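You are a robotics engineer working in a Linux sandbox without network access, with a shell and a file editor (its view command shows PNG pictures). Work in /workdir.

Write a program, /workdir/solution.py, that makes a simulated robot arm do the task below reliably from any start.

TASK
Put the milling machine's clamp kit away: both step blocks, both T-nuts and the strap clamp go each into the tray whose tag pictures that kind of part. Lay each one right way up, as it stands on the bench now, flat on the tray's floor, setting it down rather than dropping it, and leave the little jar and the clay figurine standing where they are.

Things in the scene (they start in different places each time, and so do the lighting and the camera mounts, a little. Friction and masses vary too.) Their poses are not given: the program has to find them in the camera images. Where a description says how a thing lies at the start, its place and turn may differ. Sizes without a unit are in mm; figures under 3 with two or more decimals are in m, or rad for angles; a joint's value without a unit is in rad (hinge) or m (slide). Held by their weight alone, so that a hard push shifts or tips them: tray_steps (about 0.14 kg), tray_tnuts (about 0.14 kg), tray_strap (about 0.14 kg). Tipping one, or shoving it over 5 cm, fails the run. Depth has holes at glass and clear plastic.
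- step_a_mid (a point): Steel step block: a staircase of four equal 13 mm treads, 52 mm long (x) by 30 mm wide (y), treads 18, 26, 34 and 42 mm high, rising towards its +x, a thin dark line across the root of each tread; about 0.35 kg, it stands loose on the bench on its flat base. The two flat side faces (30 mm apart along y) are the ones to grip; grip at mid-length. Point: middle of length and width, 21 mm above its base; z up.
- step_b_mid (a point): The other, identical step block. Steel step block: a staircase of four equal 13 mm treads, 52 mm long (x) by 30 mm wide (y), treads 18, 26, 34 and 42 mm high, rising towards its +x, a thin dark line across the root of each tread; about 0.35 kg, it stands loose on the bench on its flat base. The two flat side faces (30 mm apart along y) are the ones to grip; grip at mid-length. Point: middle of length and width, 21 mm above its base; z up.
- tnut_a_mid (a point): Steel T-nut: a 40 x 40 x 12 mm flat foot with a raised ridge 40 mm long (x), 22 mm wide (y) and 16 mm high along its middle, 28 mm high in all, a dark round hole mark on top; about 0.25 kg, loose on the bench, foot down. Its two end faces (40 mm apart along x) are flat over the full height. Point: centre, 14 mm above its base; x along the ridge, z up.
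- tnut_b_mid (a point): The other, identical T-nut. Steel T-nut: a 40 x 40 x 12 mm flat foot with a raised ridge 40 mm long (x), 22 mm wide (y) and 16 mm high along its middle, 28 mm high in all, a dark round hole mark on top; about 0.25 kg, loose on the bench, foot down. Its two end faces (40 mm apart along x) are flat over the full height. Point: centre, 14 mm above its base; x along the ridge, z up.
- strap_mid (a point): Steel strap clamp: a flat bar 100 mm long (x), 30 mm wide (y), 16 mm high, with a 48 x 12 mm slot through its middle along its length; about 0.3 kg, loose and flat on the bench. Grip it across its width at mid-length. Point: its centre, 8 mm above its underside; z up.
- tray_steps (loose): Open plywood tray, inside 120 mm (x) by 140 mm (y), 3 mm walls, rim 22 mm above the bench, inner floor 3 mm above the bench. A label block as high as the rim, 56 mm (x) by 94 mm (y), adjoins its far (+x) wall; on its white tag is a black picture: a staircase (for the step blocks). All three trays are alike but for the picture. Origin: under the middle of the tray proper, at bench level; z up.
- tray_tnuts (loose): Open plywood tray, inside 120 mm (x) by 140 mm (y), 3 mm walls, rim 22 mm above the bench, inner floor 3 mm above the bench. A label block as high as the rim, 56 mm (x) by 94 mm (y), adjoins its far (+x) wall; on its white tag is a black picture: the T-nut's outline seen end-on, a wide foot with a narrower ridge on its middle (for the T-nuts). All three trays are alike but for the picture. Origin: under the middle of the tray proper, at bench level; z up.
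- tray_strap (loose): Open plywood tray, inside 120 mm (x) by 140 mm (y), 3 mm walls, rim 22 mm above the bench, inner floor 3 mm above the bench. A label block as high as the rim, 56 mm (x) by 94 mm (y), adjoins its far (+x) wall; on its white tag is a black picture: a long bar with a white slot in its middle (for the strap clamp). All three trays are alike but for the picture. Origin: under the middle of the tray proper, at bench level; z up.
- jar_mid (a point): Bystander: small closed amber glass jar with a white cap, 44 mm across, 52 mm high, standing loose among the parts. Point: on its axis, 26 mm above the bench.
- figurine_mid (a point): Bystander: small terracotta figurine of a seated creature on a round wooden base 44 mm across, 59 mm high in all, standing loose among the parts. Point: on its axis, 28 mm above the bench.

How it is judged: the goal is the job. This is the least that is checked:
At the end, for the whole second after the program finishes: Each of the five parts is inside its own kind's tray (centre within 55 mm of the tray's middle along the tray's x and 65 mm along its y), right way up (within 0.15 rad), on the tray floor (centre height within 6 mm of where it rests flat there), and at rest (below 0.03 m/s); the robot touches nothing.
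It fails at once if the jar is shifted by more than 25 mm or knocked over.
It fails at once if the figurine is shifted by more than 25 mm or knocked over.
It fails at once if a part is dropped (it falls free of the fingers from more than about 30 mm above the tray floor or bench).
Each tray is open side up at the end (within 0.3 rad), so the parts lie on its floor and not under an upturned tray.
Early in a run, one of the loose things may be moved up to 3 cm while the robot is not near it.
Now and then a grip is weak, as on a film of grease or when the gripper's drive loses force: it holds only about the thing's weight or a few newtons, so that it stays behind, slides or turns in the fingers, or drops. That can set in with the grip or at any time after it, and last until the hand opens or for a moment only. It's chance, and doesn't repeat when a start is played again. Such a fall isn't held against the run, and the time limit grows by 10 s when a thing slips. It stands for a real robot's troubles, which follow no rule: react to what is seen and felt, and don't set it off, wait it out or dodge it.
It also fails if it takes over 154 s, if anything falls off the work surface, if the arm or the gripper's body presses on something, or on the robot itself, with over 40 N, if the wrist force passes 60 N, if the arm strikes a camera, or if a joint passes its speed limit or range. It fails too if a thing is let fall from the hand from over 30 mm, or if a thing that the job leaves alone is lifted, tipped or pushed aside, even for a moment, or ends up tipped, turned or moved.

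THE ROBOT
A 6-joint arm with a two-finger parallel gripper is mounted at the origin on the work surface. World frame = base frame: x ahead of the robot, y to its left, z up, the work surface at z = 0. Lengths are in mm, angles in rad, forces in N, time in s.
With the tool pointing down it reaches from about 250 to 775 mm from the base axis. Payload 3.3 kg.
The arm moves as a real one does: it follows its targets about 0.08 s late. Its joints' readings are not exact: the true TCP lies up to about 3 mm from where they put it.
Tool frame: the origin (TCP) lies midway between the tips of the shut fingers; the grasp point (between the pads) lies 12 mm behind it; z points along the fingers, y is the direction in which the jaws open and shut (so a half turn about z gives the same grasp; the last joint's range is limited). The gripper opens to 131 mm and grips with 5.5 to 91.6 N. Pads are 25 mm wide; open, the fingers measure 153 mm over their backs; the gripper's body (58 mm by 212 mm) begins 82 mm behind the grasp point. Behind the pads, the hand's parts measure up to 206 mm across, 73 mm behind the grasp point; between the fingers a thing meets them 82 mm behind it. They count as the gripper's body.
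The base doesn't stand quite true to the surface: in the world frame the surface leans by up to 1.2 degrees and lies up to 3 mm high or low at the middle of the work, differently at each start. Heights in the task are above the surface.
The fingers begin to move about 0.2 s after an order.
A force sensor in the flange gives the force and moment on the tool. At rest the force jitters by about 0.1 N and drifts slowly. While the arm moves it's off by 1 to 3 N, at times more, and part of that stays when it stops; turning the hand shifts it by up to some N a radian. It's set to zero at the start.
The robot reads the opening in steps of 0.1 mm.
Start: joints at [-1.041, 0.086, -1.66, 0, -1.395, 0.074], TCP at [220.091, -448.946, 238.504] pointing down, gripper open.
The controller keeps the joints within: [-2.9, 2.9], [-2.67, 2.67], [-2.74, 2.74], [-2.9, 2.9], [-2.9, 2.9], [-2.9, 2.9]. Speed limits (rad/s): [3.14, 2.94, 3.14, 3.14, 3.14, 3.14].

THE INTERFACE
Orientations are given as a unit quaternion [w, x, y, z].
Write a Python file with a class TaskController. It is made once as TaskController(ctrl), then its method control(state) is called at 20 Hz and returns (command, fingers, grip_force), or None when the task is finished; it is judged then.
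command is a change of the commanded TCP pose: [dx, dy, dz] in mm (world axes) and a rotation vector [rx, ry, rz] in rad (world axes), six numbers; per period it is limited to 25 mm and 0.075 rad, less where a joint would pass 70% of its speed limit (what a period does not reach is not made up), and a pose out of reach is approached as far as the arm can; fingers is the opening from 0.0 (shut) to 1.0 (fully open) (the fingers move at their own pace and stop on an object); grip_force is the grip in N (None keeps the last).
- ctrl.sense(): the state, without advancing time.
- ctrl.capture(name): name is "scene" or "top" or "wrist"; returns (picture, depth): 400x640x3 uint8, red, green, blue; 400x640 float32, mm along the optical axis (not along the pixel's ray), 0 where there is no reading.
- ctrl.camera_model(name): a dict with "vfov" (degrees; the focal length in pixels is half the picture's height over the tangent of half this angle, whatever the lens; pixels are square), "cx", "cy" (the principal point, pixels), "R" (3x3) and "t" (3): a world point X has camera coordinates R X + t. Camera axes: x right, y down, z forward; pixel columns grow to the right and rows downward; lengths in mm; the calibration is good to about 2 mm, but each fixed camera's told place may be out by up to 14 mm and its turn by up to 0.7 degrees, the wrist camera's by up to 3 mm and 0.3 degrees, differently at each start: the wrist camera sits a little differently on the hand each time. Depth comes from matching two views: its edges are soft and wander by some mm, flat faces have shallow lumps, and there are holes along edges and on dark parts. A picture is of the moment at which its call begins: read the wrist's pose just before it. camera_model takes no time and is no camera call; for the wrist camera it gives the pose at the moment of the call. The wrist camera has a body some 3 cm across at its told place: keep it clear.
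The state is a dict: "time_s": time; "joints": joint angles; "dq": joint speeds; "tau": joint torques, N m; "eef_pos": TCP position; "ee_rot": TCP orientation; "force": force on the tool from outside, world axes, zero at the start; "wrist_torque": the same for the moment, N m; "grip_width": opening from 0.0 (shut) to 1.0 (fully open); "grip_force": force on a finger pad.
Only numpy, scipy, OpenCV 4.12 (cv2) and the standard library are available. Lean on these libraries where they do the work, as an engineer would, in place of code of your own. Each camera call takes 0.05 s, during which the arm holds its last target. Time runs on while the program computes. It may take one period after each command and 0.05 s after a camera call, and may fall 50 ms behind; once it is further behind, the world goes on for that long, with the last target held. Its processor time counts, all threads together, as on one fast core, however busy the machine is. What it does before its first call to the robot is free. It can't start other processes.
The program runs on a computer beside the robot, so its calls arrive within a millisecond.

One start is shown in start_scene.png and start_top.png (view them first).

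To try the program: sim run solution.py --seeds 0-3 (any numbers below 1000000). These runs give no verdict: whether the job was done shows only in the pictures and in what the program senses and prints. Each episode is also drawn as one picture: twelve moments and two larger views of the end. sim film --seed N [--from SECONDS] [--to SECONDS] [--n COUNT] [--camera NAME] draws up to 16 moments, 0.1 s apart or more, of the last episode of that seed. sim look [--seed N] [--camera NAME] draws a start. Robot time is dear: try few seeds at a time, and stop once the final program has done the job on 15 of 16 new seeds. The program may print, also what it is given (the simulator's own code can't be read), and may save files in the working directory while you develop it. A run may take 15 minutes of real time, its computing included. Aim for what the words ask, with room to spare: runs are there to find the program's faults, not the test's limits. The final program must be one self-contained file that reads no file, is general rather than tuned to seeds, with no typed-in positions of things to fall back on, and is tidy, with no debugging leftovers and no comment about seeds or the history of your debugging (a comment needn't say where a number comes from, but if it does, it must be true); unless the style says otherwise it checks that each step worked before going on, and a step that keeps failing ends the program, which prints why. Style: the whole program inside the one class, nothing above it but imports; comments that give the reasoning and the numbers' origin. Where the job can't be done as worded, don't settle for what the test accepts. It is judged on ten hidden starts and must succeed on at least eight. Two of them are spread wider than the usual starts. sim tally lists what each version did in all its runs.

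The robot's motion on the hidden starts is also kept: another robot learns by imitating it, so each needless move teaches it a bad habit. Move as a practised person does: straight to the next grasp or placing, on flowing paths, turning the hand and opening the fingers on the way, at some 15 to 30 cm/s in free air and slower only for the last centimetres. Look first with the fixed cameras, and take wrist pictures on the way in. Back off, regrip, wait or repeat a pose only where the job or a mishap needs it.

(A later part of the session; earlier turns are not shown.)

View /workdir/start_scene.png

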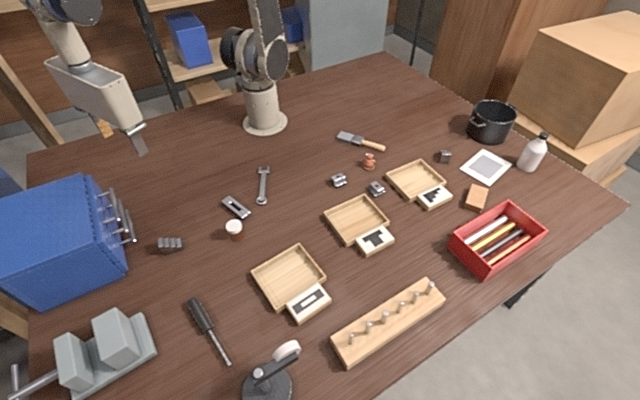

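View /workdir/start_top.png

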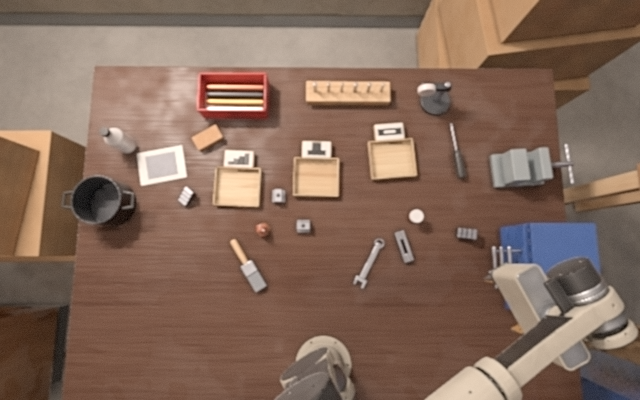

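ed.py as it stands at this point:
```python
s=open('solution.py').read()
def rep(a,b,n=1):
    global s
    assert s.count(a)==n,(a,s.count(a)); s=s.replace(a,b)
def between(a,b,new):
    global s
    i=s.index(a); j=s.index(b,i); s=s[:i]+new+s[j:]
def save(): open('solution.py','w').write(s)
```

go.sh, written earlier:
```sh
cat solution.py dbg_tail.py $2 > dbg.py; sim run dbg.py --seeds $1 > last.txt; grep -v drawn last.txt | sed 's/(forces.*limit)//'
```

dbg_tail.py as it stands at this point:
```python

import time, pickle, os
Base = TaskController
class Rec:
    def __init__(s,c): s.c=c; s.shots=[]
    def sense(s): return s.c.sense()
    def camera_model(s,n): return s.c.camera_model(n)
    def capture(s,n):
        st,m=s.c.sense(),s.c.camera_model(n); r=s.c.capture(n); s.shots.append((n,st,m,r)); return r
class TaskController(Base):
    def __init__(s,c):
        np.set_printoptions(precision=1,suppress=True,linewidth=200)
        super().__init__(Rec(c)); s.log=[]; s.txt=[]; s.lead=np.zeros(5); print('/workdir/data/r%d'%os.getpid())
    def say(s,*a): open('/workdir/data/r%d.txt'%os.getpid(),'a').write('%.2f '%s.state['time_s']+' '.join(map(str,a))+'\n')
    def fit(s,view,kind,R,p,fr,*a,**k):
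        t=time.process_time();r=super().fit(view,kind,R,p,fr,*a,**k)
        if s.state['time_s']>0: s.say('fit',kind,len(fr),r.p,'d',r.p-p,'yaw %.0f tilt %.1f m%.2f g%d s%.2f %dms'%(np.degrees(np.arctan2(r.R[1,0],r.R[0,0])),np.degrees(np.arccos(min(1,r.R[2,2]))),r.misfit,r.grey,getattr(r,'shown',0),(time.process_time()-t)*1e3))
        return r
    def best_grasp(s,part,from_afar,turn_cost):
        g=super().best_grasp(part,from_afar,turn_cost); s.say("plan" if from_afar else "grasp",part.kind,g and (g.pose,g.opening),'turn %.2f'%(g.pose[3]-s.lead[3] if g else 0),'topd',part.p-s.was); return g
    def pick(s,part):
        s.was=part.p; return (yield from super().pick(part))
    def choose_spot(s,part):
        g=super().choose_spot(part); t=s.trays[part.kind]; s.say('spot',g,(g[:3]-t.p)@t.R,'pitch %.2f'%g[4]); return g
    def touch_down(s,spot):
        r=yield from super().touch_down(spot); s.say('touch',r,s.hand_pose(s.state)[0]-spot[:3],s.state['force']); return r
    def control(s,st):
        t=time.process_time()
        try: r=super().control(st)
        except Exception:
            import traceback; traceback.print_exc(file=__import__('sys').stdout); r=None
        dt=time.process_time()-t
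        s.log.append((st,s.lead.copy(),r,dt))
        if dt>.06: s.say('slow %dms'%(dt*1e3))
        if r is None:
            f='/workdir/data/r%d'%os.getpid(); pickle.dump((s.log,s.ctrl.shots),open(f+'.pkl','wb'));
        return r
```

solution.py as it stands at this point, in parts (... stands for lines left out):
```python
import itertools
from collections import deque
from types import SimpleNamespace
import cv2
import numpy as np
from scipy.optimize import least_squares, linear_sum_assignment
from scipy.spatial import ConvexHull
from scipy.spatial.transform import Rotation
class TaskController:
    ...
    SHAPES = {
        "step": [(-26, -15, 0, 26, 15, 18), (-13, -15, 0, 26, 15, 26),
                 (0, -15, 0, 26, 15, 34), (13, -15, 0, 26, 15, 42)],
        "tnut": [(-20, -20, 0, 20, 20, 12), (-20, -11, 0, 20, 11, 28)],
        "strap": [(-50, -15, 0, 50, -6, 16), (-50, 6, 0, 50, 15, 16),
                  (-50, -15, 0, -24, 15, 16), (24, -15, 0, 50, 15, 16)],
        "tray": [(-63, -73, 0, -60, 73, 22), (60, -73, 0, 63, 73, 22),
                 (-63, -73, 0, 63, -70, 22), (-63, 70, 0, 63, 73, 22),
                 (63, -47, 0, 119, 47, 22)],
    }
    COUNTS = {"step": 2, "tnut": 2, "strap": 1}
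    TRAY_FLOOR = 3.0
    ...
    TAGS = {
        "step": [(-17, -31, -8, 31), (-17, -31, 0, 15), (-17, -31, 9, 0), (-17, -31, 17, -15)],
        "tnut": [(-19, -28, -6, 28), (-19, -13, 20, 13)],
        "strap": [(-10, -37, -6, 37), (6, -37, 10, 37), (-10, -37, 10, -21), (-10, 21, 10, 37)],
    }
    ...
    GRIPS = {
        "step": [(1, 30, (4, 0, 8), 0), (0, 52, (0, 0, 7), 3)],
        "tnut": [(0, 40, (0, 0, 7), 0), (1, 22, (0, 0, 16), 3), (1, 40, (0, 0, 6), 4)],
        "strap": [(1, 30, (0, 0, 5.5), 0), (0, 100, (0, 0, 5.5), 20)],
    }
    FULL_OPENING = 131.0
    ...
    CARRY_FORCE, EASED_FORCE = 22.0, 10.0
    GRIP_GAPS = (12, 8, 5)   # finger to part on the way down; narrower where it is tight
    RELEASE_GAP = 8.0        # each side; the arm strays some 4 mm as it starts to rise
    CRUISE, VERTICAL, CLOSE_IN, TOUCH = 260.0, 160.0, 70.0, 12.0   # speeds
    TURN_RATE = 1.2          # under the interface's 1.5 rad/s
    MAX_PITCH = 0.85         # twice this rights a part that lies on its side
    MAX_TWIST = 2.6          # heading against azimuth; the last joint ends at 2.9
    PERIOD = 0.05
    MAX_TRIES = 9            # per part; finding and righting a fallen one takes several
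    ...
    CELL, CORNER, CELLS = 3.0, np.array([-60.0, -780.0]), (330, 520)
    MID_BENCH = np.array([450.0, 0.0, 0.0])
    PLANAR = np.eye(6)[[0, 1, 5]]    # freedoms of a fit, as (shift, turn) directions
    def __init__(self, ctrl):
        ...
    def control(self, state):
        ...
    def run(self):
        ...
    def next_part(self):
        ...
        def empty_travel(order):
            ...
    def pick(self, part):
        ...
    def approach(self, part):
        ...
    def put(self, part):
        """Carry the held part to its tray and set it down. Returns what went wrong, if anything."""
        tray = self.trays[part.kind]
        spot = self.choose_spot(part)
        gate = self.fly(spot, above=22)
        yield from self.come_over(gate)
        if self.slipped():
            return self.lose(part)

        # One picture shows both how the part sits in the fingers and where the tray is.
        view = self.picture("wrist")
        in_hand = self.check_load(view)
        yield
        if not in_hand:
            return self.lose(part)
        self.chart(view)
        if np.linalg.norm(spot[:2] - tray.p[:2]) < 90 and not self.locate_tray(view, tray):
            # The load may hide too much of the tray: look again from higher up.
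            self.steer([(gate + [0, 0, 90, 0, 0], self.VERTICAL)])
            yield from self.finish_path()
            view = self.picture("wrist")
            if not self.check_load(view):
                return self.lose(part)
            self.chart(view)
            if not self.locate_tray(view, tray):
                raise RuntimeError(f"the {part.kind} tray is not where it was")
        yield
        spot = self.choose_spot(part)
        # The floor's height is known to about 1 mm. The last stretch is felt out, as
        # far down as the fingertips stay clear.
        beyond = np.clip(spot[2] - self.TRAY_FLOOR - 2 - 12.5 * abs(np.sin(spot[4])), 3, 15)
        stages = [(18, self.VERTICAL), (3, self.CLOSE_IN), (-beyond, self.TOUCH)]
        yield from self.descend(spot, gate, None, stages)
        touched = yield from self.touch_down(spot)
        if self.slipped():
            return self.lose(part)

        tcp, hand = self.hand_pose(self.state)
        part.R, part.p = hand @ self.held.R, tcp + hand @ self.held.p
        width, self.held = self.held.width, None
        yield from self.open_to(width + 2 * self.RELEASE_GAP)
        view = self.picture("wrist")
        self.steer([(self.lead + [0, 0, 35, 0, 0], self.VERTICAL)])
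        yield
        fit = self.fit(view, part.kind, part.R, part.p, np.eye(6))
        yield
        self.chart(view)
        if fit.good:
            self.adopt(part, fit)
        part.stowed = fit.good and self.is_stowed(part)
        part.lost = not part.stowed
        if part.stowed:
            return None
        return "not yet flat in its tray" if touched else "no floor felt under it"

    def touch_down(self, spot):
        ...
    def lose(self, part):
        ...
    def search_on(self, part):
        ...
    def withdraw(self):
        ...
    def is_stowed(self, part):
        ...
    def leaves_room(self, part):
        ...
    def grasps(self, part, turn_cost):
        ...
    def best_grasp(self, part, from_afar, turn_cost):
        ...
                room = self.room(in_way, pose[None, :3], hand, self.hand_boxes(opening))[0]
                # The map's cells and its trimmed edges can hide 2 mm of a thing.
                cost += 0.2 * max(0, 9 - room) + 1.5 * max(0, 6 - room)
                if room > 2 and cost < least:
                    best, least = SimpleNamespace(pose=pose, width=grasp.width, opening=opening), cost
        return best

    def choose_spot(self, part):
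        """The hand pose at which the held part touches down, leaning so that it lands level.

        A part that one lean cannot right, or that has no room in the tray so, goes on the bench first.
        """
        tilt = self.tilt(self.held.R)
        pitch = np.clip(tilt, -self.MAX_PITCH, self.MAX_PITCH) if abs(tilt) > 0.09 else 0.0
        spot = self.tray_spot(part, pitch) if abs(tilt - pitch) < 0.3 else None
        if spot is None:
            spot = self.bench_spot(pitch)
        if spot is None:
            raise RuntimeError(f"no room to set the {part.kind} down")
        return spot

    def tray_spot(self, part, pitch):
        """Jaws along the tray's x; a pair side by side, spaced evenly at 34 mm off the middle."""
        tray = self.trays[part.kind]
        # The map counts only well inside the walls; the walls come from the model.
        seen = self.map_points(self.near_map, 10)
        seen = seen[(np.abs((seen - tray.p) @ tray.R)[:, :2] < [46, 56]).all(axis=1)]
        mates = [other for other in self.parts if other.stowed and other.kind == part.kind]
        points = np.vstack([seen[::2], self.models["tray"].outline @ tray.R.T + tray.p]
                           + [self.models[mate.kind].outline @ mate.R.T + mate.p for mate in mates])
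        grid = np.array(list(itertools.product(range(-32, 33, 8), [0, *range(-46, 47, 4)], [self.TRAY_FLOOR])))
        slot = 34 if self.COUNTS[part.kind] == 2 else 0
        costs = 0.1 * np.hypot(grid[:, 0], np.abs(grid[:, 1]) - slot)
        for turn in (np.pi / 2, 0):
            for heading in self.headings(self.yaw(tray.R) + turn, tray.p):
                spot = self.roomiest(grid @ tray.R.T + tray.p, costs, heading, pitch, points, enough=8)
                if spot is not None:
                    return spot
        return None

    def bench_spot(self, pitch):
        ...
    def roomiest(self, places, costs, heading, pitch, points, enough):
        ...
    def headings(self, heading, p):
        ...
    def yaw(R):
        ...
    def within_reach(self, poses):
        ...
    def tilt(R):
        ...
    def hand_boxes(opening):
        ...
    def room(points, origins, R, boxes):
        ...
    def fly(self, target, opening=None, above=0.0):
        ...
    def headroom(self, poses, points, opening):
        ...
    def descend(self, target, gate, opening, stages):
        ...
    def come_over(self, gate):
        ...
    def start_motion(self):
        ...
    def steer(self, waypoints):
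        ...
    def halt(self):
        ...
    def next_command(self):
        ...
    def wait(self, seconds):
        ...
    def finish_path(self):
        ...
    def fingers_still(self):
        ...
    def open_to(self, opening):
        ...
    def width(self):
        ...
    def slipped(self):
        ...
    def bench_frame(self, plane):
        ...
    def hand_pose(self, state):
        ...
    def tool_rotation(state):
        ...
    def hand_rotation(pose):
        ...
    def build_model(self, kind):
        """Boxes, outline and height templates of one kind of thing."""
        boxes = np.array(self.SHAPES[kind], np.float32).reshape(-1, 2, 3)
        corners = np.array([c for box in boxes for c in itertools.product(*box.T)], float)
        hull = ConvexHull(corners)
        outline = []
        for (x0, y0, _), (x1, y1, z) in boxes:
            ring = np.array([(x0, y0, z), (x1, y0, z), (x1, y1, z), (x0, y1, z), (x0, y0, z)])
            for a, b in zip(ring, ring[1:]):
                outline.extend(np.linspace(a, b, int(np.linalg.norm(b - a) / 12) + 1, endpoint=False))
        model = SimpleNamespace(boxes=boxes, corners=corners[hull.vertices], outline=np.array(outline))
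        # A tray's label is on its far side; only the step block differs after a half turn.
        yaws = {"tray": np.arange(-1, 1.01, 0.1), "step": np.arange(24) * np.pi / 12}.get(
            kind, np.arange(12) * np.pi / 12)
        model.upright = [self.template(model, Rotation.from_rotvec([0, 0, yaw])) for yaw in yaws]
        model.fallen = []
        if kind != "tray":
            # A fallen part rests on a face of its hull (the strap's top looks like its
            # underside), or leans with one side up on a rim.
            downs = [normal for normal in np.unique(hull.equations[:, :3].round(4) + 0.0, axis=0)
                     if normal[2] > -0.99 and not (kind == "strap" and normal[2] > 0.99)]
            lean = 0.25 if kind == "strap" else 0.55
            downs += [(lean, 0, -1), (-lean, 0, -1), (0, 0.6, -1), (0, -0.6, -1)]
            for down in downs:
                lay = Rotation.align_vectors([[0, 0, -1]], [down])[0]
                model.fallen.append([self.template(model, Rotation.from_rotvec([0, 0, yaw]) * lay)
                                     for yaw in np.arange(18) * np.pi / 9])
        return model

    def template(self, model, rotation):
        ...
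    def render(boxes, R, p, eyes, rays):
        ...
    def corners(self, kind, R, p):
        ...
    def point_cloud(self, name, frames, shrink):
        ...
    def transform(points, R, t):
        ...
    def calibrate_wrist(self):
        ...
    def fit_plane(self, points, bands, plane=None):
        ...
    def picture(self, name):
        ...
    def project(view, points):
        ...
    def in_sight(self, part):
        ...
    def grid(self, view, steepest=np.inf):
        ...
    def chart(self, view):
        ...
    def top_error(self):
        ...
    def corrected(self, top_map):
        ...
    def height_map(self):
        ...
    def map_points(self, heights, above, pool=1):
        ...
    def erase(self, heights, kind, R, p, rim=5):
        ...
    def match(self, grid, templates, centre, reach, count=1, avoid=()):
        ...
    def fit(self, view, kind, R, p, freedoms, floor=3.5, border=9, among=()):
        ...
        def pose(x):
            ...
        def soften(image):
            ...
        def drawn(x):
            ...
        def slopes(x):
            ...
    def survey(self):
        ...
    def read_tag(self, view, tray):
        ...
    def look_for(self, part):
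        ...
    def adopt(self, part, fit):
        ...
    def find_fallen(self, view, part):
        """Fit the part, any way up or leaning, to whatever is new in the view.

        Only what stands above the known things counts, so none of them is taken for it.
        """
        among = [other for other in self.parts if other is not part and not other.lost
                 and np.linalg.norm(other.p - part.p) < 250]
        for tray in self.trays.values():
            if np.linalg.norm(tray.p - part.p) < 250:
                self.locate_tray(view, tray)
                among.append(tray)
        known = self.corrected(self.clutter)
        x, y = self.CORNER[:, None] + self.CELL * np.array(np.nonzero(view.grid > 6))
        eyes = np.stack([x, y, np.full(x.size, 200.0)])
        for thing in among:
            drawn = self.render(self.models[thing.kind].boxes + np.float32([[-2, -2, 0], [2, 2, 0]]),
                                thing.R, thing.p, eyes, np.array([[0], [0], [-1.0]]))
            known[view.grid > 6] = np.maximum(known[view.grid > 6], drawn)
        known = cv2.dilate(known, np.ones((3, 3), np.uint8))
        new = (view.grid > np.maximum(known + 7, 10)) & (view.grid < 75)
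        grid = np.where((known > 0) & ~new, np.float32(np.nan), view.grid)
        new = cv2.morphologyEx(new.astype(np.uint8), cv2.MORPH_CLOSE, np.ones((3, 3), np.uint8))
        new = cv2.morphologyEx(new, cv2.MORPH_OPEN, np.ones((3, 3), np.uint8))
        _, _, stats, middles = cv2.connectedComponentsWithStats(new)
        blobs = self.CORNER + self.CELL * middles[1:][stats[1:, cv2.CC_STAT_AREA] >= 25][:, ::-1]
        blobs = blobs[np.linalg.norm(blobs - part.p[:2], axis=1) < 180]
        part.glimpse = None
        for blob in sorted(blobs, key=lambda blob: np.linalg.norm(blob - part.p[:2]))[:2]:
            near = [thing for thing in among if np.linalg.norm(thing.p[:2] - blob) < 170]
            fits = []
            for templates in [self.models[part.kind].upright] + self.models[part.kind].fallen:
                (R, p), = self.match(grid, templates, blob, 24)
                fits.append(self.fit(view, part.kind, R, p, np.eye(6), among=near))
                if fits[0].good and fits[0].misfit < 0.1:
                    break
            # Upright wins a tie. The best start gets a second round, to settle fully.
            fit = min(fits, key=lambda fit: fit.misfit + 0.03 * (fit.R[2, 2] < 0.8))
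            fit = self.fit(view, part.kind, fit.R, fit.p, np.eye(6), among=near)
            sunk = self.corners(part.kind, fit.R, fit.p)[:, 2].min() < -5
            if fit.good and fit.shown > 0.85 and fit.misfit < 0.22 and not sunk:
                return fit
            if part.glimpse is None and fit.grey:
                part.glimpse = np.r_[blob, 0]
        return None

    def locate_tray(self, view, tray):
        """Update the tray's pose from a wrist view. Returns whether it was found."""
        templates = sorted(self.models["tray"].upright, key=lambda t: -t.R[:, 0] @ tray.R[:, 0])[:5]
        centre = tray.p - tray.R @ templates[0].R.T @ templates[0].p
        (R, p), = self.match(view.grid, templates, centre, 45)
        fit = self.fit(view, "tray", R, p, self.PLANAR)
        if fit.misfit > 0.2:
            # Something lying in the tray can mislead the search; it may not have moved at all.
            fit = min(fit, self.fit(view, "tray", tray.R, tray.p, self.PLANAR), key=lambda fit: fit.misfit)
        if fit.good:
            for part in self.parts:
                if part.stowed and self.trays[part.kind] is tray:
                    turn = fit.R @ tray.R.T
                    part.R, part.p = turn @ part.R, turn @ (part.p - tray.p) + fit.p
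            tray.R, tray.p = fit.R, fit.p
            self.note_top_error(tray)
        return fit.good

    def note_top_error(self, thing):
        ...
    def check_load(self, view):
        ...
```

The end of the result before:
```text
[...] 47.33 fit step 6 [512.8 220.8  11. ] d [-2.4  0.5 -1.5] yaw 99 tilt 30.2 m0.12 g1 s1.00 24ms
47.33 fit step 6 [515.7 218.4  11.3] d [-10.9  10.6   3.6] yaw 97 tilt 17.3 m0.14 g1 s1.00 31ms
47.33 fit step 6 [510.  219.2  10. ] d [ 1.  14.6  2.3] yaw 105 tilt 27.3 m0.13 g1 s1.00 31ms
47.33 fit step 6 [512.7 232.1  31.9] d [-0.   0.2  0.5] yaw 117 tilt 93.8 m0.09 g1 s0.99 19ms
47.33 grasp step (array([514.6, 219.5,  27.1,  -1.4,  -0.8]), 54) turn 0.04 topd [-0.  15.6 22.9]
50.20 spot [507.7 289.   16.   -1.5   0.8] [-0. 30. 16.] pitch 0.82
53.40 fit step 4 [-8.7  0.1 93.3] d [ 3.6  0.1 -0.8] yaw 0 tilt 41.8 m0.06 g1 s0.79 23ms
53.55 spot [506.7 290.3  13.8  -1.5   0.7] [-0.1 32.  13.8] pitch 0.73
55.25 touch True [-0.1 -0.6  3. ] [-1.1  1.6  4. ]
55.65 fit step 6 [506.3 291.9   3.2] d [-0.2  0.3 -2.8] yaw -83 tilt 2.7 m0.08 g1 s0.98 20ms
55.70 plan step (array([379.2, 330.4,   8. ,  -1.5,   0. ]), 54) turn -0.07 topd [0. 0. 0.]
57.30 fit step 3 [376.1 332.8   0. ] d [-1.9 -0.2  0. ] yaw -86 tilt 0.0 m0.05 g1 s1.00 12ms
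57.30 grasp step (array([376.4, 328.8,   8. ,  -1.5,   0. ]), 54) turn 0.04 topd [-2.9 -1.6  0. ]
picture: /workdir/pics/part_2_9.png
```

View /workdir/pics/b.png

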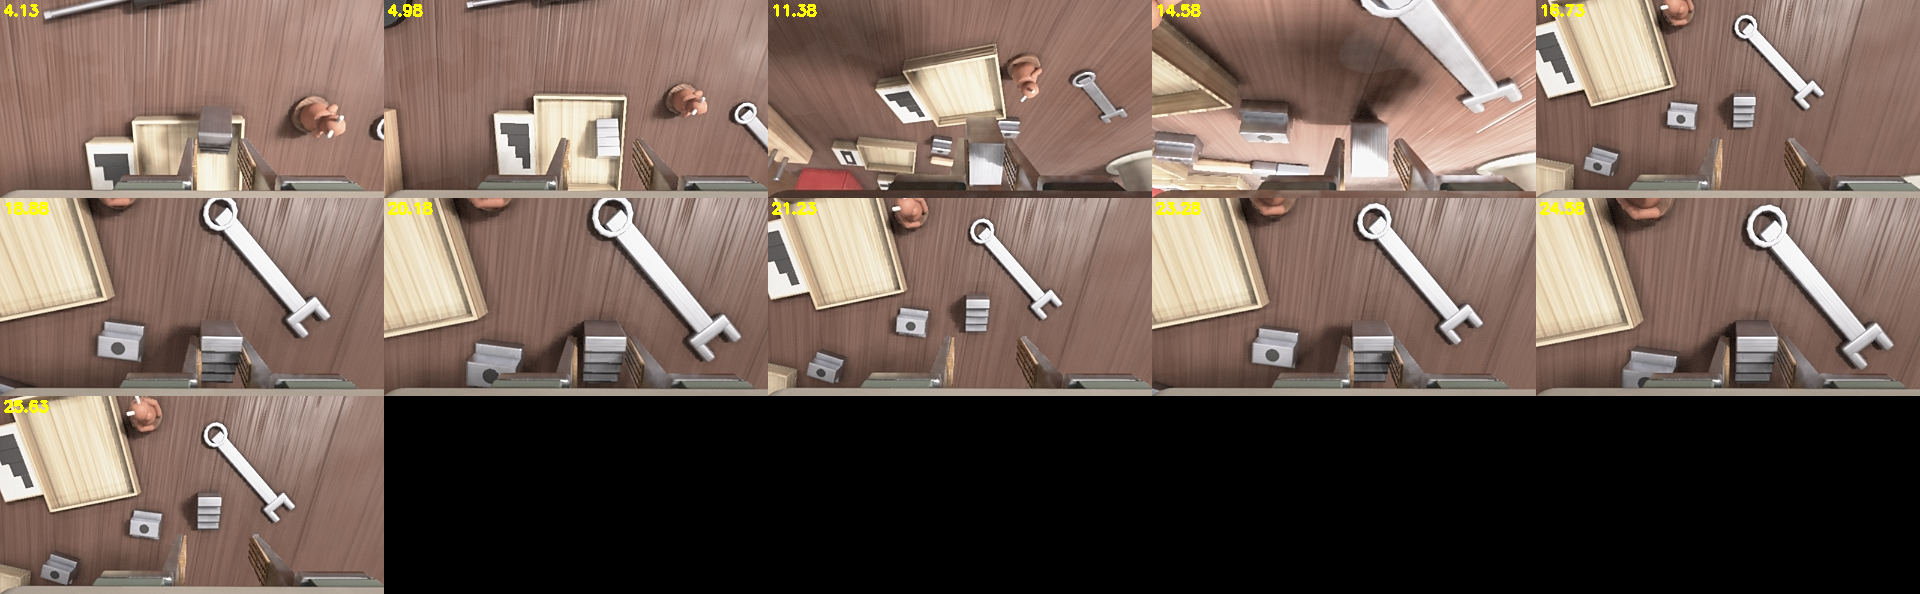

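```bash
cd /workdir; python3 - <<'E'
from ed import *
rep("    def choose_spot(self, part):","    def choose_spot(self, part, view=None):")
rep("self.tray_spot(part, pitch) if","self.tray_spot(part, pitch, view) if")
rep("    def tray_spot(self, part, pitch):","    def tray_spot(self, part, pitch, view):")
between("        # The map counts only well inside","        grid = np.array(list(itertools.product(range(-32",'''        mates = [other for other in self.parts if other.stowed and other.kind == part.kind]
        points = np.vstack([self.models[thing.kind].outline @ thing.R.T + thing.p for thing in [tray] + mates])
        if view is not None:
            # Add whatever solid thing the picture shows well inside the walls.
            solid = cv2.morphologyEx(np.nan_to_num(view.grid), cv2.MORPH_OPEN, np.ones((2, 2), np.uint8))
            seen = self.map_points(solid, 10)
            seen = seen[(np.abs((seen - tray.p) @ tray.R)[:, :2] < [50, 60]).all(axis=1)]
            points = np.vstack([points, seen[::2]])
''')
rep("        yield\n        spot = self.choose_spot(part)\n","        yield\n        spot = self.choose_spot(part, view)\n")
rep("""            # Upright wins a tie. The best start gets a second round, to settle fully.
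            fit = min(fits, key=lambda fit: fit.misfit + 0.03 * (fit.R[2, 2] < 0.8))
""","""            # The best start gets a second round, to settle fully.
            fit = min(fits, key=lambda fit: fit.misfit + self.unlikeliness(fit, known))
""")
rep("""            sunk = self.corners(part.kind, fit.R, fit.p)[:, 2].min() < -5
            if fit.good and fit.shown > 0.85 and fit.misfit < 0.22 and not sunk:""","""            if fit.good and fit.shown > 0.85 and fit.misfit + self.unlikeliness(fit, known) < 0.26:""")
rep("    def locate_tray(self",'''    def unlikeliness(self, fit, known):
        """What to add to a misfit for a pose that could hardly be a resting one.

        From above, a step block on its end looks much like one that leans; only
        the lack of anything to lean on tells them apart.
        """
        lowest = self.corners(fit.kind, fit.R, fit.p)[:, 2].min()
        if lowest < -5:
            return np.inf
        if lowest < 6 and (self.models[fit.kind].faces @ -fit.R[2]).max() > np.cos(0.14):
            return 0.0 if fit.R[2, 2] > 0.9 else 0.01
        without = known.copy()
        self.erase(without, fit.kind, fit.R, fit.p, rim=2)
        return 0.03 if (without != known).any() else 0.15

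    def locate_tray(self''')
rep("        model = SimpleNamespace(boxes=boxes, corners=corners[hull.vertices], outline=np.array(outline))",
"        model = SimpleNamespace(boxes=boxes, corners=corners[hull.vertices], outline=np.array(outline),\n                                faces=np.unique(hull.equations[:, :3].round(4) + 0.0, axis=0))")
rep("""[normal for normal in np.unique(hull.equations[:, :3].round(4) + 0.0, axis=0)
""","""[normal for normal in model.faces
""")
save()
s=open('dbg_tail.py').read()
s=s.replace("def choose_spot(s,part):","def choose_spot(s,part,view=None):").replace("super().choose_spot(part)","super().choose_spot(part,view)").replace("s.ctrl.shots),open","s.ctrl.shots[:32]),open")
open('dbg_tail.py','w').write(s)
E
rm data/r27744.pkl; sh go.sh 8-11 drop.py
```

```bash
cd /workdir; sed -n 1,480p solution.py
```

```text
seed 8: ran (77.21 s, 0.91 s of it while the program computed)
  peaks : {'wrist_N': 8.89, 'joint_speed': 0.45}
  printed:
    /workdir/data/r6571
    6.0 s, step: slipped from the fingers
    9.9 s, tnut: slipped from the fingers
    14.3 s, tnut: slipped from the fingers
    23.1 s, tnut: not yet flat in its tray
    32.0 s, tnut: not yet flat in its tray
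    43.4 s, step: slipped from the fingers
    52.5 s, step: not yet flat in its tray
    63.1 s, tnut: slipped from the fingers
    66.4 s, strap: slipped from the fingers
    70.5 s, strap: slipped from the fingers
    All five parts were seen lying flat in their trays.
seed 9: ran (28.57 s, 0.47 s of it while the program computed)
  peaks : {'wrist_N': 14.29, 'joint_speed': 0.51}
  printed:
    /workdir/data/r6572
    4.4 s, strap: slipped from the fingers
    8.4 s, strap: the grip missed
    14.5 s, tnut: slipped from the fingers
    19.6 s, step: slipped from the fingers
    Stopped at 27.2 s: the step tray is not where it was
seed 10: ran (48.13 s, 0.72 s of it while the program computed)
  peaks : {'wrist_N': 15.12, 'joint_speed': 0.49}
  printed:
    /workdir/data/r6576
    4.9 s, strap: slipped from the fingers
    5.7 s, strap: not found where it was expected
    15.5 s, tnut: slipped from the fingers
    21.0 s, step: slipped from the fingers
    30.2 s, step: not yet flat in its tray
    40.7 s, step: slipped from the fingers
    45.6 s, tnut: slipped from the fingers
    All five parts were seen lying flat in their trays.
seed 11: ran (55.07 s, 1.47 s of it while the program computed)
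  peaks : {'wrist_N': 17.3, 'joint_speed': 0.47}
  printed:
    /workdir/data/r6575
    4.6 s, step: slipped from the fingers
    12.4 s, step: slipped from the fingers
    16.1 s, step: the grip missed
    21.4 s, step: the grip missed
    26.5 s, step: the grip missed
    31.6 s, step: the grip missed
    36.7 s, step: the grip missed
    41.8 s, step: the grip missed
    46.9 s, step: the grip missed
    52.0 s, step: the grip missed
    Stopped at 53.8 s: gave up on a step: the grip missed
4 run
```

```text
import itertools
from collections import deque
from types import SimpleNamespace

import cv2
import numpy as np
from scipy.optimize import least_squares, linear_sum_assignment
from scipy.spatial import ConvexHull
from scipy.spatial.transform import Rotation


class TaskController:
    """Puts the clamp kit away, each part into the tray whose tag pictures it.

    The top camera finds the trays and parts. Wrist pictures, taken on the way
    in, give the exact poses: box models are fitted to the measured heights.
    The job is one generator, and each yield is one control period.

    Poses are in the bench frame: the world, levelled so that the bench is z = 0.
    A hand pose is [x, y, z, heading, pitch]: the TCP, the direction of the tool's
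    x axis, and a tilt about the jaw axis that only a tipped part calls for.
    Units are mm, rad, N and s.
    """

    # Things as boxes (x0, y0, z0, x1, y1, z1), sized as in the task description,
    # with the origin under their middle.
    SHAPES = {
        "step": [(-26, -15, 0, 26, 15, 18), (-13, -15, 0, 26, 15, 26),
                 (0, -15, 0, 26, 15, 34), (13, -15, 0, 26, 15, 42)],
        "tnut": [(-20, -20, 0, 20, 20, 12), (-20, -11, 0, 20, 11, 28)],
        "strap": [(-50, -15, 0, 50, -6, 16), (-50, 6, 0, 50, 15, 16),
                  (-50, -15, 0, -24, 15, 16), (24, -15, 0, 50, 15, 16)],
        "tray": [(-63, -73, 0, -60, 73, 22), (60, -73, 0, 63, 73, 22),
                 (-63, -73, 0, 63, -70, 22), (-63, 70, 0, 63, 73, 22),
                 (63, -47, 0, 119, 47, 22)],
    }
    COUNTS = {"step": 2, "tnut": 2, "strap": 1}
    TRAY_FLOOR = 3.0
    # The tags' pictures as black rectangles (x0, y0, x1, y1) about the middle of
    # the label block, measured in the top camera's image.
    TAGS = {
        "step": [(-17, -31, -8, 31), (-17, -31, 0, 15), (-17, -31, 9, 0), (-17, -31, 17, -15)],
        "tnut": [(-19, -28, -6, 28), (-19, -13, 20, 13)],
        "strap": [(-10, -37, -6, 37), (6, -37, 10, 37), (-10, -37, 10, -21), (-10, 21, 10, 37)],
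    }
    # Grips: the part's axis along the jaws, its width there, the TCP in the part's
    # frame, and a penalty. The TCP lies under the centre of mass (4 mm towards a step
    # block's high end), so weight does not twist the part, and keeps the tips off the
    # bench despite the wrist camera's 3 mm error. The first grip is the usual one; the
    # others serve a hemmed-in or toppled part. The strap held by its ends fits no tray.
    GRIPS = {
        "step": [(1, 30, (4, 0, 8), 0), (0, 52, (0, 0, 7), 3)],
        "tnut": [(0, 40, (0, 0, 7), 0), (1, 22, (0, 0, 16), 3), (1, 40, (0, 0, 6), 4)],
        "strap": [(1, 30, (0, 0, 5.5), 0), (0, 100, (0, 0, 5.5), 20)],
    }

    FULL_OPENING = 131.0
    # A part weighs under 4 N. The arm is stiff (about 37 N/mm, measured), so the
    # grip is eased for setting down: the pads then slide before forces build up.
    CARRY_FORCE, EASED_FORCE = 22.0, 10.0
    GRIP_GAPS = (12, 8, 5)   # finger to part on the way down; narrower where it is tight
    RELEASE_GAP = 8.0        # each side; the arm strays some 4 mm as it starts to rise
    CRUISE, VERTICAL, CLOSE_IN, TOUCH = 260.0, 160.0, 70.0, 12.0   # speeds
    TURN_RATE = 1.2          # under the interface's 1.5 rad/s
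    MAX_PITCH = 0.85         # twice this rights a part that lies on its side
    MAX_TWIST = 2.6          # heading against azimuth; the last joint ends at 2.9
    PERIOD = 0.05
    MAX_TRIES = 9            # per part; finding and righting a fallen one takes several

    # Height maps: 3 mm cells (about one top-camera pixel) over the arm's reach.
    CELL, CORNER, CELLS = 3.0, np.array([-60.0, -780.0]), (330, 520)
    MID_BENCH = np.array([450.0, 0.0, 0.0])
    PLANAR = np.eye(6)[[0, 1, 5]]    # freedoms of a fit, as (shift, turn) directions

    def __init__(self, ctrl):
        cv2.setNumThreads(1)
        self.ctrl = ctrl
        self.models = {kind: self.build_model(kind) for kind in self.SHAPES}
        self.parts, self.trays, self.spares = [], {}, []
        self.bench = np.zeros(3)       # height at MID_BENCH, slopes along x and y
        self.camera_slip = 0.0         # the wrist camera's error along the jaws
        self.top_errors = {}           # per thing: its wrist position less its top one
        self.far_map = np.zeros(self.CELLS, np.float32)            # from the top camera
        self.clutter = self.far_map                                # the same, less parts and trays
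        self.near_map = np.full(self.CELLS, np.nan, np.float32)    # from the wrist
        self.opening, self.force = self.FULL_OPENING, self.CARRY_FORCE
        self.held = None
        self.path = deque()
        # Averaging the last 0.4 s of a point that runs along straight lines rounds
        # the corners and bounds the acceleration, however the path is replanned.
        self.smoothing = np.convolve(np.ones(6) / 6, np.ones(3) / 3)
        self.job = self.run()

    def control(self, state):
        self.state = state
        try:
            next(self.job)
        except StopIteration:
            return None
        except RuntimeError as reason:
            print(f"Stopped at {state['time_s']:.1f} s: {reason}")
            return None
        return self.next_command(), self.opening / self.FULL_OPENING, self.force

    # ------------------------------------------------------------------ the job

    def run(self):
        self.calibrate_wrist()
        self.chart(self.picture("wrist"))      # what the arm hides from the top camera
        self.survey()
        self.start_motion()
        while not all(part.stowed for part in self.parts):
            part = self.next_part()
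            part.tries += 1
            if part.tries > self.MAX_TRIES:
                yield from self.withdraw()
                raise RuntimeError(f"gave up on a {part.kind}: {part.trouble}")
            part.trouble = yield from self.pick(part)
            if self.held:
                part.trouble = yield from self.put(part)
            if part.trouble:
                print(f"{self.state['time_s']:.1f} s, {part.kind}: {part.trouble}")
        yield from self.withdraw()
        print("All five parts were seen lying flat in their trays.")

    def next_part(self):
        """A part in trouble comes first, else the start of the shortest round."""
        todo = [part for part in self.parts if not part.stowed]
        ready = [part for part in todo if not part.hemmed_in]
        if not ready:
            return min(todo, key=lambda part: part.tries)
        for part in ready:
            if part.trouble:
                return part

        def empty_travel(order):
            starts = [self.lead[:2]] + [self.trays[part.kind].p[:2] for part in order]
            return sum(np.linalg.norm(part.p[:2] - xy) for part, xy in zip(order, starts))

        return min(itertools.permutations(ready), key=empty_travel)[0]

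    def pick(self, part):
        """Go to the part, look at it and grip it. Returns what went wrong, if anything."""
        lined_up = not part.lost
        if part.lost:
            # Keep the heading, and go high enough for a wide view.
            over = np.r_[part.p[:2], 0, self.lead[3], 0]
            gate = self.fly(over, self.GRIPS[part.kind][0][1] + 2 * self.GRIP_GAPS[0], above=80)
            self.path.pop()
            yield from self.finish_path()
        else:
            gate = self.approach(part)
            if not self.top_errors:
                # Until the top camera's error is known the aim may be 3 cm out, so an
                # early picture corrects it while the hand is still on its way.
                while self.path and not self.in_sight(part):
                    yield
                if (yield from self.look_for(part)):
                    gate = self.approach(part)
            yield from self.come_over(gate)
        if not (yield from self.look_for(part)):
            self.search_on(part)
            return "not found where it was expected"
        if self.is_stowed(part) and self.leaves_room(part):
            part.stowed = True
            return None

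        # A hand that has lined up on its way here keeps that grasp unless it proves cramped.
        grasp = self.best_grasp(part, from_afar=False, turn_cost=3 if lined_up else 1)
        part.hemmed_in = grasp is None
        if part.hemmed_in:
            part.stowed = self.is_stowed(part)
            part.lost = not part.stowed
            return "no room for the fingers"
        yield from self.descend(grasp.pose, gate, grasp.opening, [(14, self.VERTICAL), (0, self.CLOSE_IN)])
        self.force = self.CARRY_FORCE
        free = self.state["force"]
        while self.path:
            yield
            if self.state["force"][2] - free[2] > 12:
                self.halt()
                return "the fingers met something on the way down"

        # The fingers start 0.2 s after the order, just as the hand settles.
        yield from self.wait(0.1)
        self.opening = 0.0
        yield from self.wait(0.3)
        yield from self.fingers_still()
        if abs(self.width() - grasp.width) > 4:
            yield from self.open_to(grasp.opening)
            part.lost = True
            return "the grip missed"
        hand = self.hand_rotation(grasp.pose)
        R, p = hand.T @ part.R, hand.T @ (part.p - grasp.pose[:3])
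        # The pads square up a part that leaned sideways.
        face = R[:, np.argmax(np.abs(R[1]))]
        square = Rotation.align_vectors([[0, np.sign(face[1]), 0]], [face])[0].as_matrix()
        self.held = SimpleNamespace(kind=part.kind, width=self.width(), R=square @ R, p=square @ p)
        self.erase(self.near_map, part.kind, part.R, part.p)
        return None

    def approach(self, part):
        """Set off for the likely grasp, turning the hand and the fingers to suit on the way."""
        grasp = self.best_grasp(part, from_afar=True, turn_cost=1) or self.grasps(part, turn_cost=1)[0]
        return self.fly(grasp.pose, grasp.width + 2 * self.GRIP_GAPS[0], above=40)

    def put(self, part):
        """Carry the held part to its tray and set it down. Returns what went wrong, if anything."""
        tray = self.trays[part.kind]
        spot = self.choose_spot(part)
        gate = self.fly(spot, above=22)
        yield from self.come_over(gate)
        if self.slipped():
            return self.lose(part)

        # One picture shows both how the part sits in the fingers and where the tray is.
        view = self.picture("wrist")
        in_hand = self.check_load(view)
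        yield
        if not in_hand:
            return self.lose(part)
        self.chart(view)
        if np.linalg.norm(spot[:2] - tray.p[:2]) < 90 and not self.locate_tray(view, tray):
            # The load may hide too much of the tray: look again from higher up.
            self.steer([(gate + [0, 0, 90, 0, 0], self.VERTICAL)])
            yield from self.finish_path()
            view = self.picture("wrist")
            if not self.check_load(view):
                return self.lose(part)
            self.chart(view)
            if not self.locate_tray(view, tray):
                raise RuntimeError(f"the {part.kind} tray is not where it was")
        yield
        spot = self.choose_spot(part, view)
        # The floor's height is known to about 1 mm. The last stretch is felt out, as
        # far down as the fingertips stay clear.
        beyond = np.clip(spot[2] - self.TRAY_FLOOR - 2 - 12.5 * abs(np.sin(spot[4])), 3, 15)
        stages = [(18, self.VERTICAL), (3, self.CLOSE_IN), (-beyond, self.TOUCH)]
        yield from self.descend(spot, gate, None, stages)
        touched = yield from self.touch_down(spot)
        if self.slipped():
            return self.lose(part)

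        tcp, hand = self.hand_pose(self.state)
        part.R, part.p = hand @ self.held.R, tcp + hand @ self.held.p
        width, self.held = self.held.width, None
        yield from self.open_to(width + 2 * self.RELEASE_GAP)
        view = self.picture("wrist")
        self.steer([(self.lead + [0, 0, 35, 0, 0], self.VERTICAL)])
        yield
        fit = self.fit(view, part.kind, part.R, part.p, np.eye(6))
        yield
        self.chart(view)
        if fit.good:
            self.adopt(part, fit)
        part.stowed = fit.good and self.is_stowed(part)
        part.lost = not part.stowed
        if part.stowed:
            return None
        return "not yet flat in its tray" if touched else "no floor felt under it"

    def touch_down(self, spot):
        """Follow the descent until the floor takes the part's weight."""
        forces = deque(maxlen=5)
        for _ in self.finish_path():
            yield
            height = self.hand_pose(self.state)[0][2] - spot[2]
            if height < 45:
                self.force = self.EASED_FORCE
            forces.append(self.state["force"][2])
            # The sensor is off by up to 3 N at speed, but quiet at a creep.
            if forces[-1] - np.median(forces) > (2.5 if height < 3 else 7):
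                self.halt()
                return True
            if self.slipped():
                break
        return False

    def lose(self, part):
        """The part has left the fingers: slow down, and expect it under the hand."""
        part.p = np.r_[self.hand_pose(self.state)[0][:2], 0]
        part.lost, self.held = True, None
        self.path.clear()
        return "slipped from the fingers"

    def search_on(self, part):
        """Decide where to look next for a part that a wrist picture did not show."""
        spare = next((s for s in self.spares if s.kind == part.kind), None)
        if not part.lost:
            part.lost = True       # the same place again, from higher up
        elif part.glimpse is not None and np.linalg.norm((part.glimpse - part.p)[:2]) > 25:
            part.p = part.glimpse
        elif part.top is not None and spare:
            # Never seen from close by: the top camera may have mistaken something for it.
            self.spares = [s for s in self.spares if s is not spare]
            part.R, part.p, part.top = spare.R, spare.p + self.top_error(), spare.p
            part.lost = False
        else:
            # The hand hides what lies behind it, so step back, then to the sides.
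            angle = self.lead[3] + np.pi + 2.1 * part.misses
            part.p = part.p + (70 + 40 * part.misses) * np.array([np.cos(angle), np.sin(angle), 0])
            part.misses += 1
        radius = np.hypot(part.p[0], part.p[1])
        part.p = part.p * np.clip(radius, 290, 750) / radius

    def withdraw(self):
        self.steer([(np.r_[self.lead[:2], max(self.lead[2], 100), self.lead[3], 0], self.VERTICAL)])
        yield from self.finish_path()

    def is_stowed(self, part):
        tray = self.trays[part.kind]
        corners = (self.corners(part.kind, part.R, part.p) - tray.p) @ tray.R
        return bool(part.R[2, 2] > 0.999 and abs(part.p[2] - self.TRAY_FLOOR) < 3
                    and (np.abs(corners[:, :2]) < [63, 73]).all())

    def leaves_room(self, part):
        """A part that fell into its tray may stay, unless it blocks the way for its twin."""
        tray = self.trays[part.kind]
        if all(p.stowed for p in self.parts if p.kind == part.kind and p is not part):
            return True
        across = ((self.corners(part.kind, part.R, part.p) - tray.p) @ tray.R)[:, 1]
        return across.min() > 0 or across.max() < 0

    # ------------------------------------------------------ grasps and placings

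    def grasps(self, part, turn_cost):
        """Hand poses for the part's grips, the preferred ones with little turning first."""
        tray, found = self.trays[part.kind], []
        for axis, width, point, penalty in self.GRIPS[part.kind]:
            jaw = part.R[:, axis]
            # The T-nut's ridge can be gripped only from above, where its foot is out of the way.
            if abs(jaw[2]) > 0.6 or (width == 22 and part.R[2, 2] < 0.98):
                continue
            for heading in self.headings(np.arctan2(jaw[1], jaw[0]) + np.pi / 2, part.p):
                pose = np.r_[part.p + part.R @ point, heading, 0]
                tilt = self.tilt(self.hand_rotation(pose).T @ part.R)
                pitches = [0.0]
                if abs(tilt) > 0.6:
                    # Toppled: grip it near its middle, if possible with the hand leaning, and
                    # lean the other way to put it down. 14 mm keeps the tips' corners clear.
                    pose[:3] = part.p + part.R @ [point[0], 0, 13]
                    pose[2] = max(pose[2], 14 + self.corners(part.kind, part.R, part.p)[:, 2].min())
                    pitches = np.clip(-tilt / 2, -self.MAX_PITCH, self.MAX_PITCH) * np.array([1, 0.5, 0])
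                onward = np.abs(self.headings(self.yaw(tray.R) + np.pi / 2, tray.p) - heading).min()
                for short, pitch in enumerate(pitches):
                    cost = penalty + 10 * (short + abs(jaw[2])) + turn_cost * abs(heading - self.lead[3]) + onward
                    found.append(SimpleNamespace(pose=np.r_[pose[:4], pitch], width=width, cost=cost))
        found = [grasp for grasp in found if self.within_reach(grasp.pose)[0]]
        if not found:
            raise RuntimeError(f"a {part.kind} lies where the hand cannot grip it")
        return sorted(found, key=lambda grasp: grasp.cost)

    def best_grasp(self, part, from_afar, turn_cost):
        """The cheapest grasp with room for the hand, narrowed or shifted if need be.

        From afar the part's place is less sure, so more of its surroundings count as its own.
        """
        heights = self.height_map()
        self.erase(heights, part.kind, part.R, part.p, rim=15 if from_afar else 5)
        points = self.map_points(heights, 4.5)
        points = points[np.linalg.norm(points[:, :2] - part.p[:2], axis=1) < 220]
        best, least = None, np.inf
        for grasp in self.grasps(part, turn_cost):
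            hand = self.hand_rotation(grasp.pose)
            along = np.array([np.cos(grasp.pose[3]), np.sin(grasp.pose[3]), 0, 0, 0])
            in_way = points[points[:, 2] > grasp.pose[2] - 1 - 12.5 * abs(np.sin(grasp.pose[4]))]
            for gap, shift in itertools.product(self.GRIP_GAPS, (0, -6, 6)):
                cost = grasp.cost + 0.08 * (self.GRIP_GAPS[0] - gap) + 0.1 * abs(shift)
                if cost >= least:
                    continue
                pose, opening = grasp.pose + shift * along, grasp.width + 2 * gap
                room = self.room(in_way, pose[None, :3], hand, self.hand_boxes(opening))[0]
                # The map's cells and its trimmed edges can hide 2 mm of a thing.
                cost += 0.2 * max(0, 9 - room) + 1.5 * max(0, 6 - room)
                if room > 2 and cost < least:
                    best, least = SimpleNamespace(pose=pose, width=grasp.width, opening=opening), cost
        return best

    def choose_spot(self, part, view=None):
        """The hand pose at which the held part touches down, leaning so that it lands level.

        A part that one lean cannot right, or that has no room in the tray so, goes on the bench first.
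        """
        tilt = self.tilt(self.held.R)
        pitch = np.clip(tilt, -self.MAX_PITCH, self.MAX_PITCH) if abs(tilt) > 0.09 else 0.0
        spot = self.tray_spot(part, pitch, view) if abs(tilt - pitch) < 0.3 else None
        if spot is None:
            spot = self.bench_spot(pitch)
        if spot is None:
            raise RuntimeError(f"no room to set the {part.kind} down")
        return spot

    def tray_spot(self, part, pitch, view):
        """Jaws along the tray's x; a pair side by side, spaced evenly at 34 mm off the middle."""
        tray = self.trays[part.kind]
        mates = [other for other in self.parts if other.stowed and other.kind == part.kind]
        points = np.vstack([self.models[thing.kind].outline @ thing.R.T + thing.p for thing in [tray] + mates])
        if view is not None:
            # Add whatever solid thing the picture shows well inside the walls.
            solid = cv2.morphologyEx(np.nan_to_num(view.grid), cv2.MORPH_OPEN, np.ones((2, 2), np.uint8))
            seen = self.map_points(solid, 10)
            seen = seen[(np.abs((seen - tray.p) @ tray.R)[:, :2] < [50, 60]).all(axis=1)]
            points = np.vstack([points, seen[::2]])
        grid = np.array(list(itertools.product(range(-32, 33, 8), [0, *range(-46, 47, 4)], [self.TRAY_FLOOR])))
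        slot = 34 if self.COUNTS[part.kind] == 2 else 0
        costs = 0.1 * np.hypot(grid[:, 0], np.abs(grid[:, 1]) - slot)
        for turn in (np.pi / 2, 0):
            for heading in self.headings(self.yaw(tray.R) + turn, tray.p):
                spot = self.roomiest(grid @ tray.R.T + tray.p, costs, heading, pitch, points, enough=8)
                if spot is not None:
                    return spot
        return None

    def bench_spot(self, pitch):
        """The nearest bare patch of bench."""
        grid = np.array(list(itertools.product(range(-180, 181, 30), range(-180, 181, 30), [0])))
        places = grid + np.r_[self.lead[:2], 0]
        places = places[places[:, 0] > 200]
        for tray in self.trays.values():
            places = places[(np.abs((places - tray.p) @ tray.R)[:, :2] > [100, 110]).any(axis=1)]
        costs = 0.05 * np.linalg.norm(places[:, :2] - self.lead[:2], axis=1)
        points = self.map_points(self.height_map(), 4.5, pool=4)
        points = points[np.linalg.norm(points[:, :2] - self.lead[:2], axis=1) < 450]
        for turn in (0, 0.8, -0.8, 1.6, -1.6):
            spot = self.roomiest(places, costs, self.lead[3] + turn, pitch, points, enough=30)
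            if spot is not None:
                return spot
        return None

    def roomiest(self, places, costs, heading, pitch, points, enough):
        """Of the places for the held part's middle, the best with room for it and the hand."""
        hand = self.hand_rotation([0, 0, 0, heading, pitch])
        corners = self.corners(self.held.kind, hand @ self.held.R, hand @ self.held.p)
        middle = (corners.min(axis=0) + corners.max(axis=0)) / 2
        height = max(-corners[:, 2].min(), 2 + 12.5 * abs(np.sin(pitch)))
        tcps = places + [-middle[0], -middle[1], height]
        level = self.hand_rotation([0, 0, 0, heading, 0])
        flat = corners @ level
        column = np.array([[np.r_[flat.min(axis=0)[:2], -300], np.r_[flat.max(axis=0)[:2], 300]]])
        boxes = self.hand_boxes(self.held.width + 2 * self.RELEASE_GAP)
        room = np.minimum(self.room(points, tcps, level, column), self.room(points, tcps, hand, boxes))
        # Between equal places, take the nearer.
        costs = (costs + np.maximum(0, enough - room)
                 + 0.002 * np.linalg.norm(tcps[:, :2] - self.lead[:2], axis=1))
        poses = np.c_[tcps, np.tile([heading, pitch], (len(tcps), 1))]
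        costs[(room < 0.4 * enough) | ~self.within_reach(poses)] = np.inf
        return poses[np.argmin(costs)] if np.isfinite(costs).any() else None

    def headings(self, heading, p):
        """The heading and its half turns, as far as the last joint allows at p; nearest first."""
        turns = heading + np.pi * np.arange(-3, 4)
        turns = turns[np.abs(turns - np.arctan2(p[1], p[0])) < self.MAX_TWIST]
        return turns[np.argsort(np.abs(turns - self.lead[3]))]

    @staticmethod
    def yaw(R):
        return np.arctan2(R[1, 0], R[0, 0])

    def within_reach(self, poses):
        """Which hand poses the arm can take, clear of its joint limits and singularities.

        The lengths are fitted to the arm's joint readings. Its sideways offsets, some
        50 mm, are left to the margins.
        """
        shoulder, upper, fore, tool = 279.0, 392.0, 472.0, 348.0
        poses = np.atleast_2d(poses)
        hand = Rotation.from_euler("ZXY", np.c_[poses[:, 3], np.full(len(poses), np.pi), poses[:, 4]])
        x, y, z = (poses[:, :3] - hand.apply([0, 0, tool]) - [0, 0, shoulder]).T
        span = np.sqrt(x ** 2 + y ** 2 + z ** 2)
        droop = np.arccos(np.clip((span ** 2 + fore ** 2 - upper ** 2) / (2 * span * fore), -1, 1))
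        forearm = Rotation.from_euler("ZY", np.c_[np.arctan2(y, x), np.arccos(z / span) + droop])
        roll, bend, twist = (forearm.inv() * hand * Rotation.from_euler("z", np.pi)).as_euler("ZYZ").T
        azimuth = np.arctan2(poses[:, 1], poses[:, 0])
        return ((span < 810) & (np.hypot(x, y) > 250) & (np.hypot(poses[:, 0], poses[:, 1]) > 250)
                & (bend > 0.3) & (np.abs(roll) < 1.7) & (np.abs(twist) < 2.7)
                & (np.abs(poses[:, 3] - azimuth) < self.MAX_TWIST))

    @staticmethod
    def tilt(R):
        """The hand pitch that would stand a part upright, given its rotation in the hand."""
```

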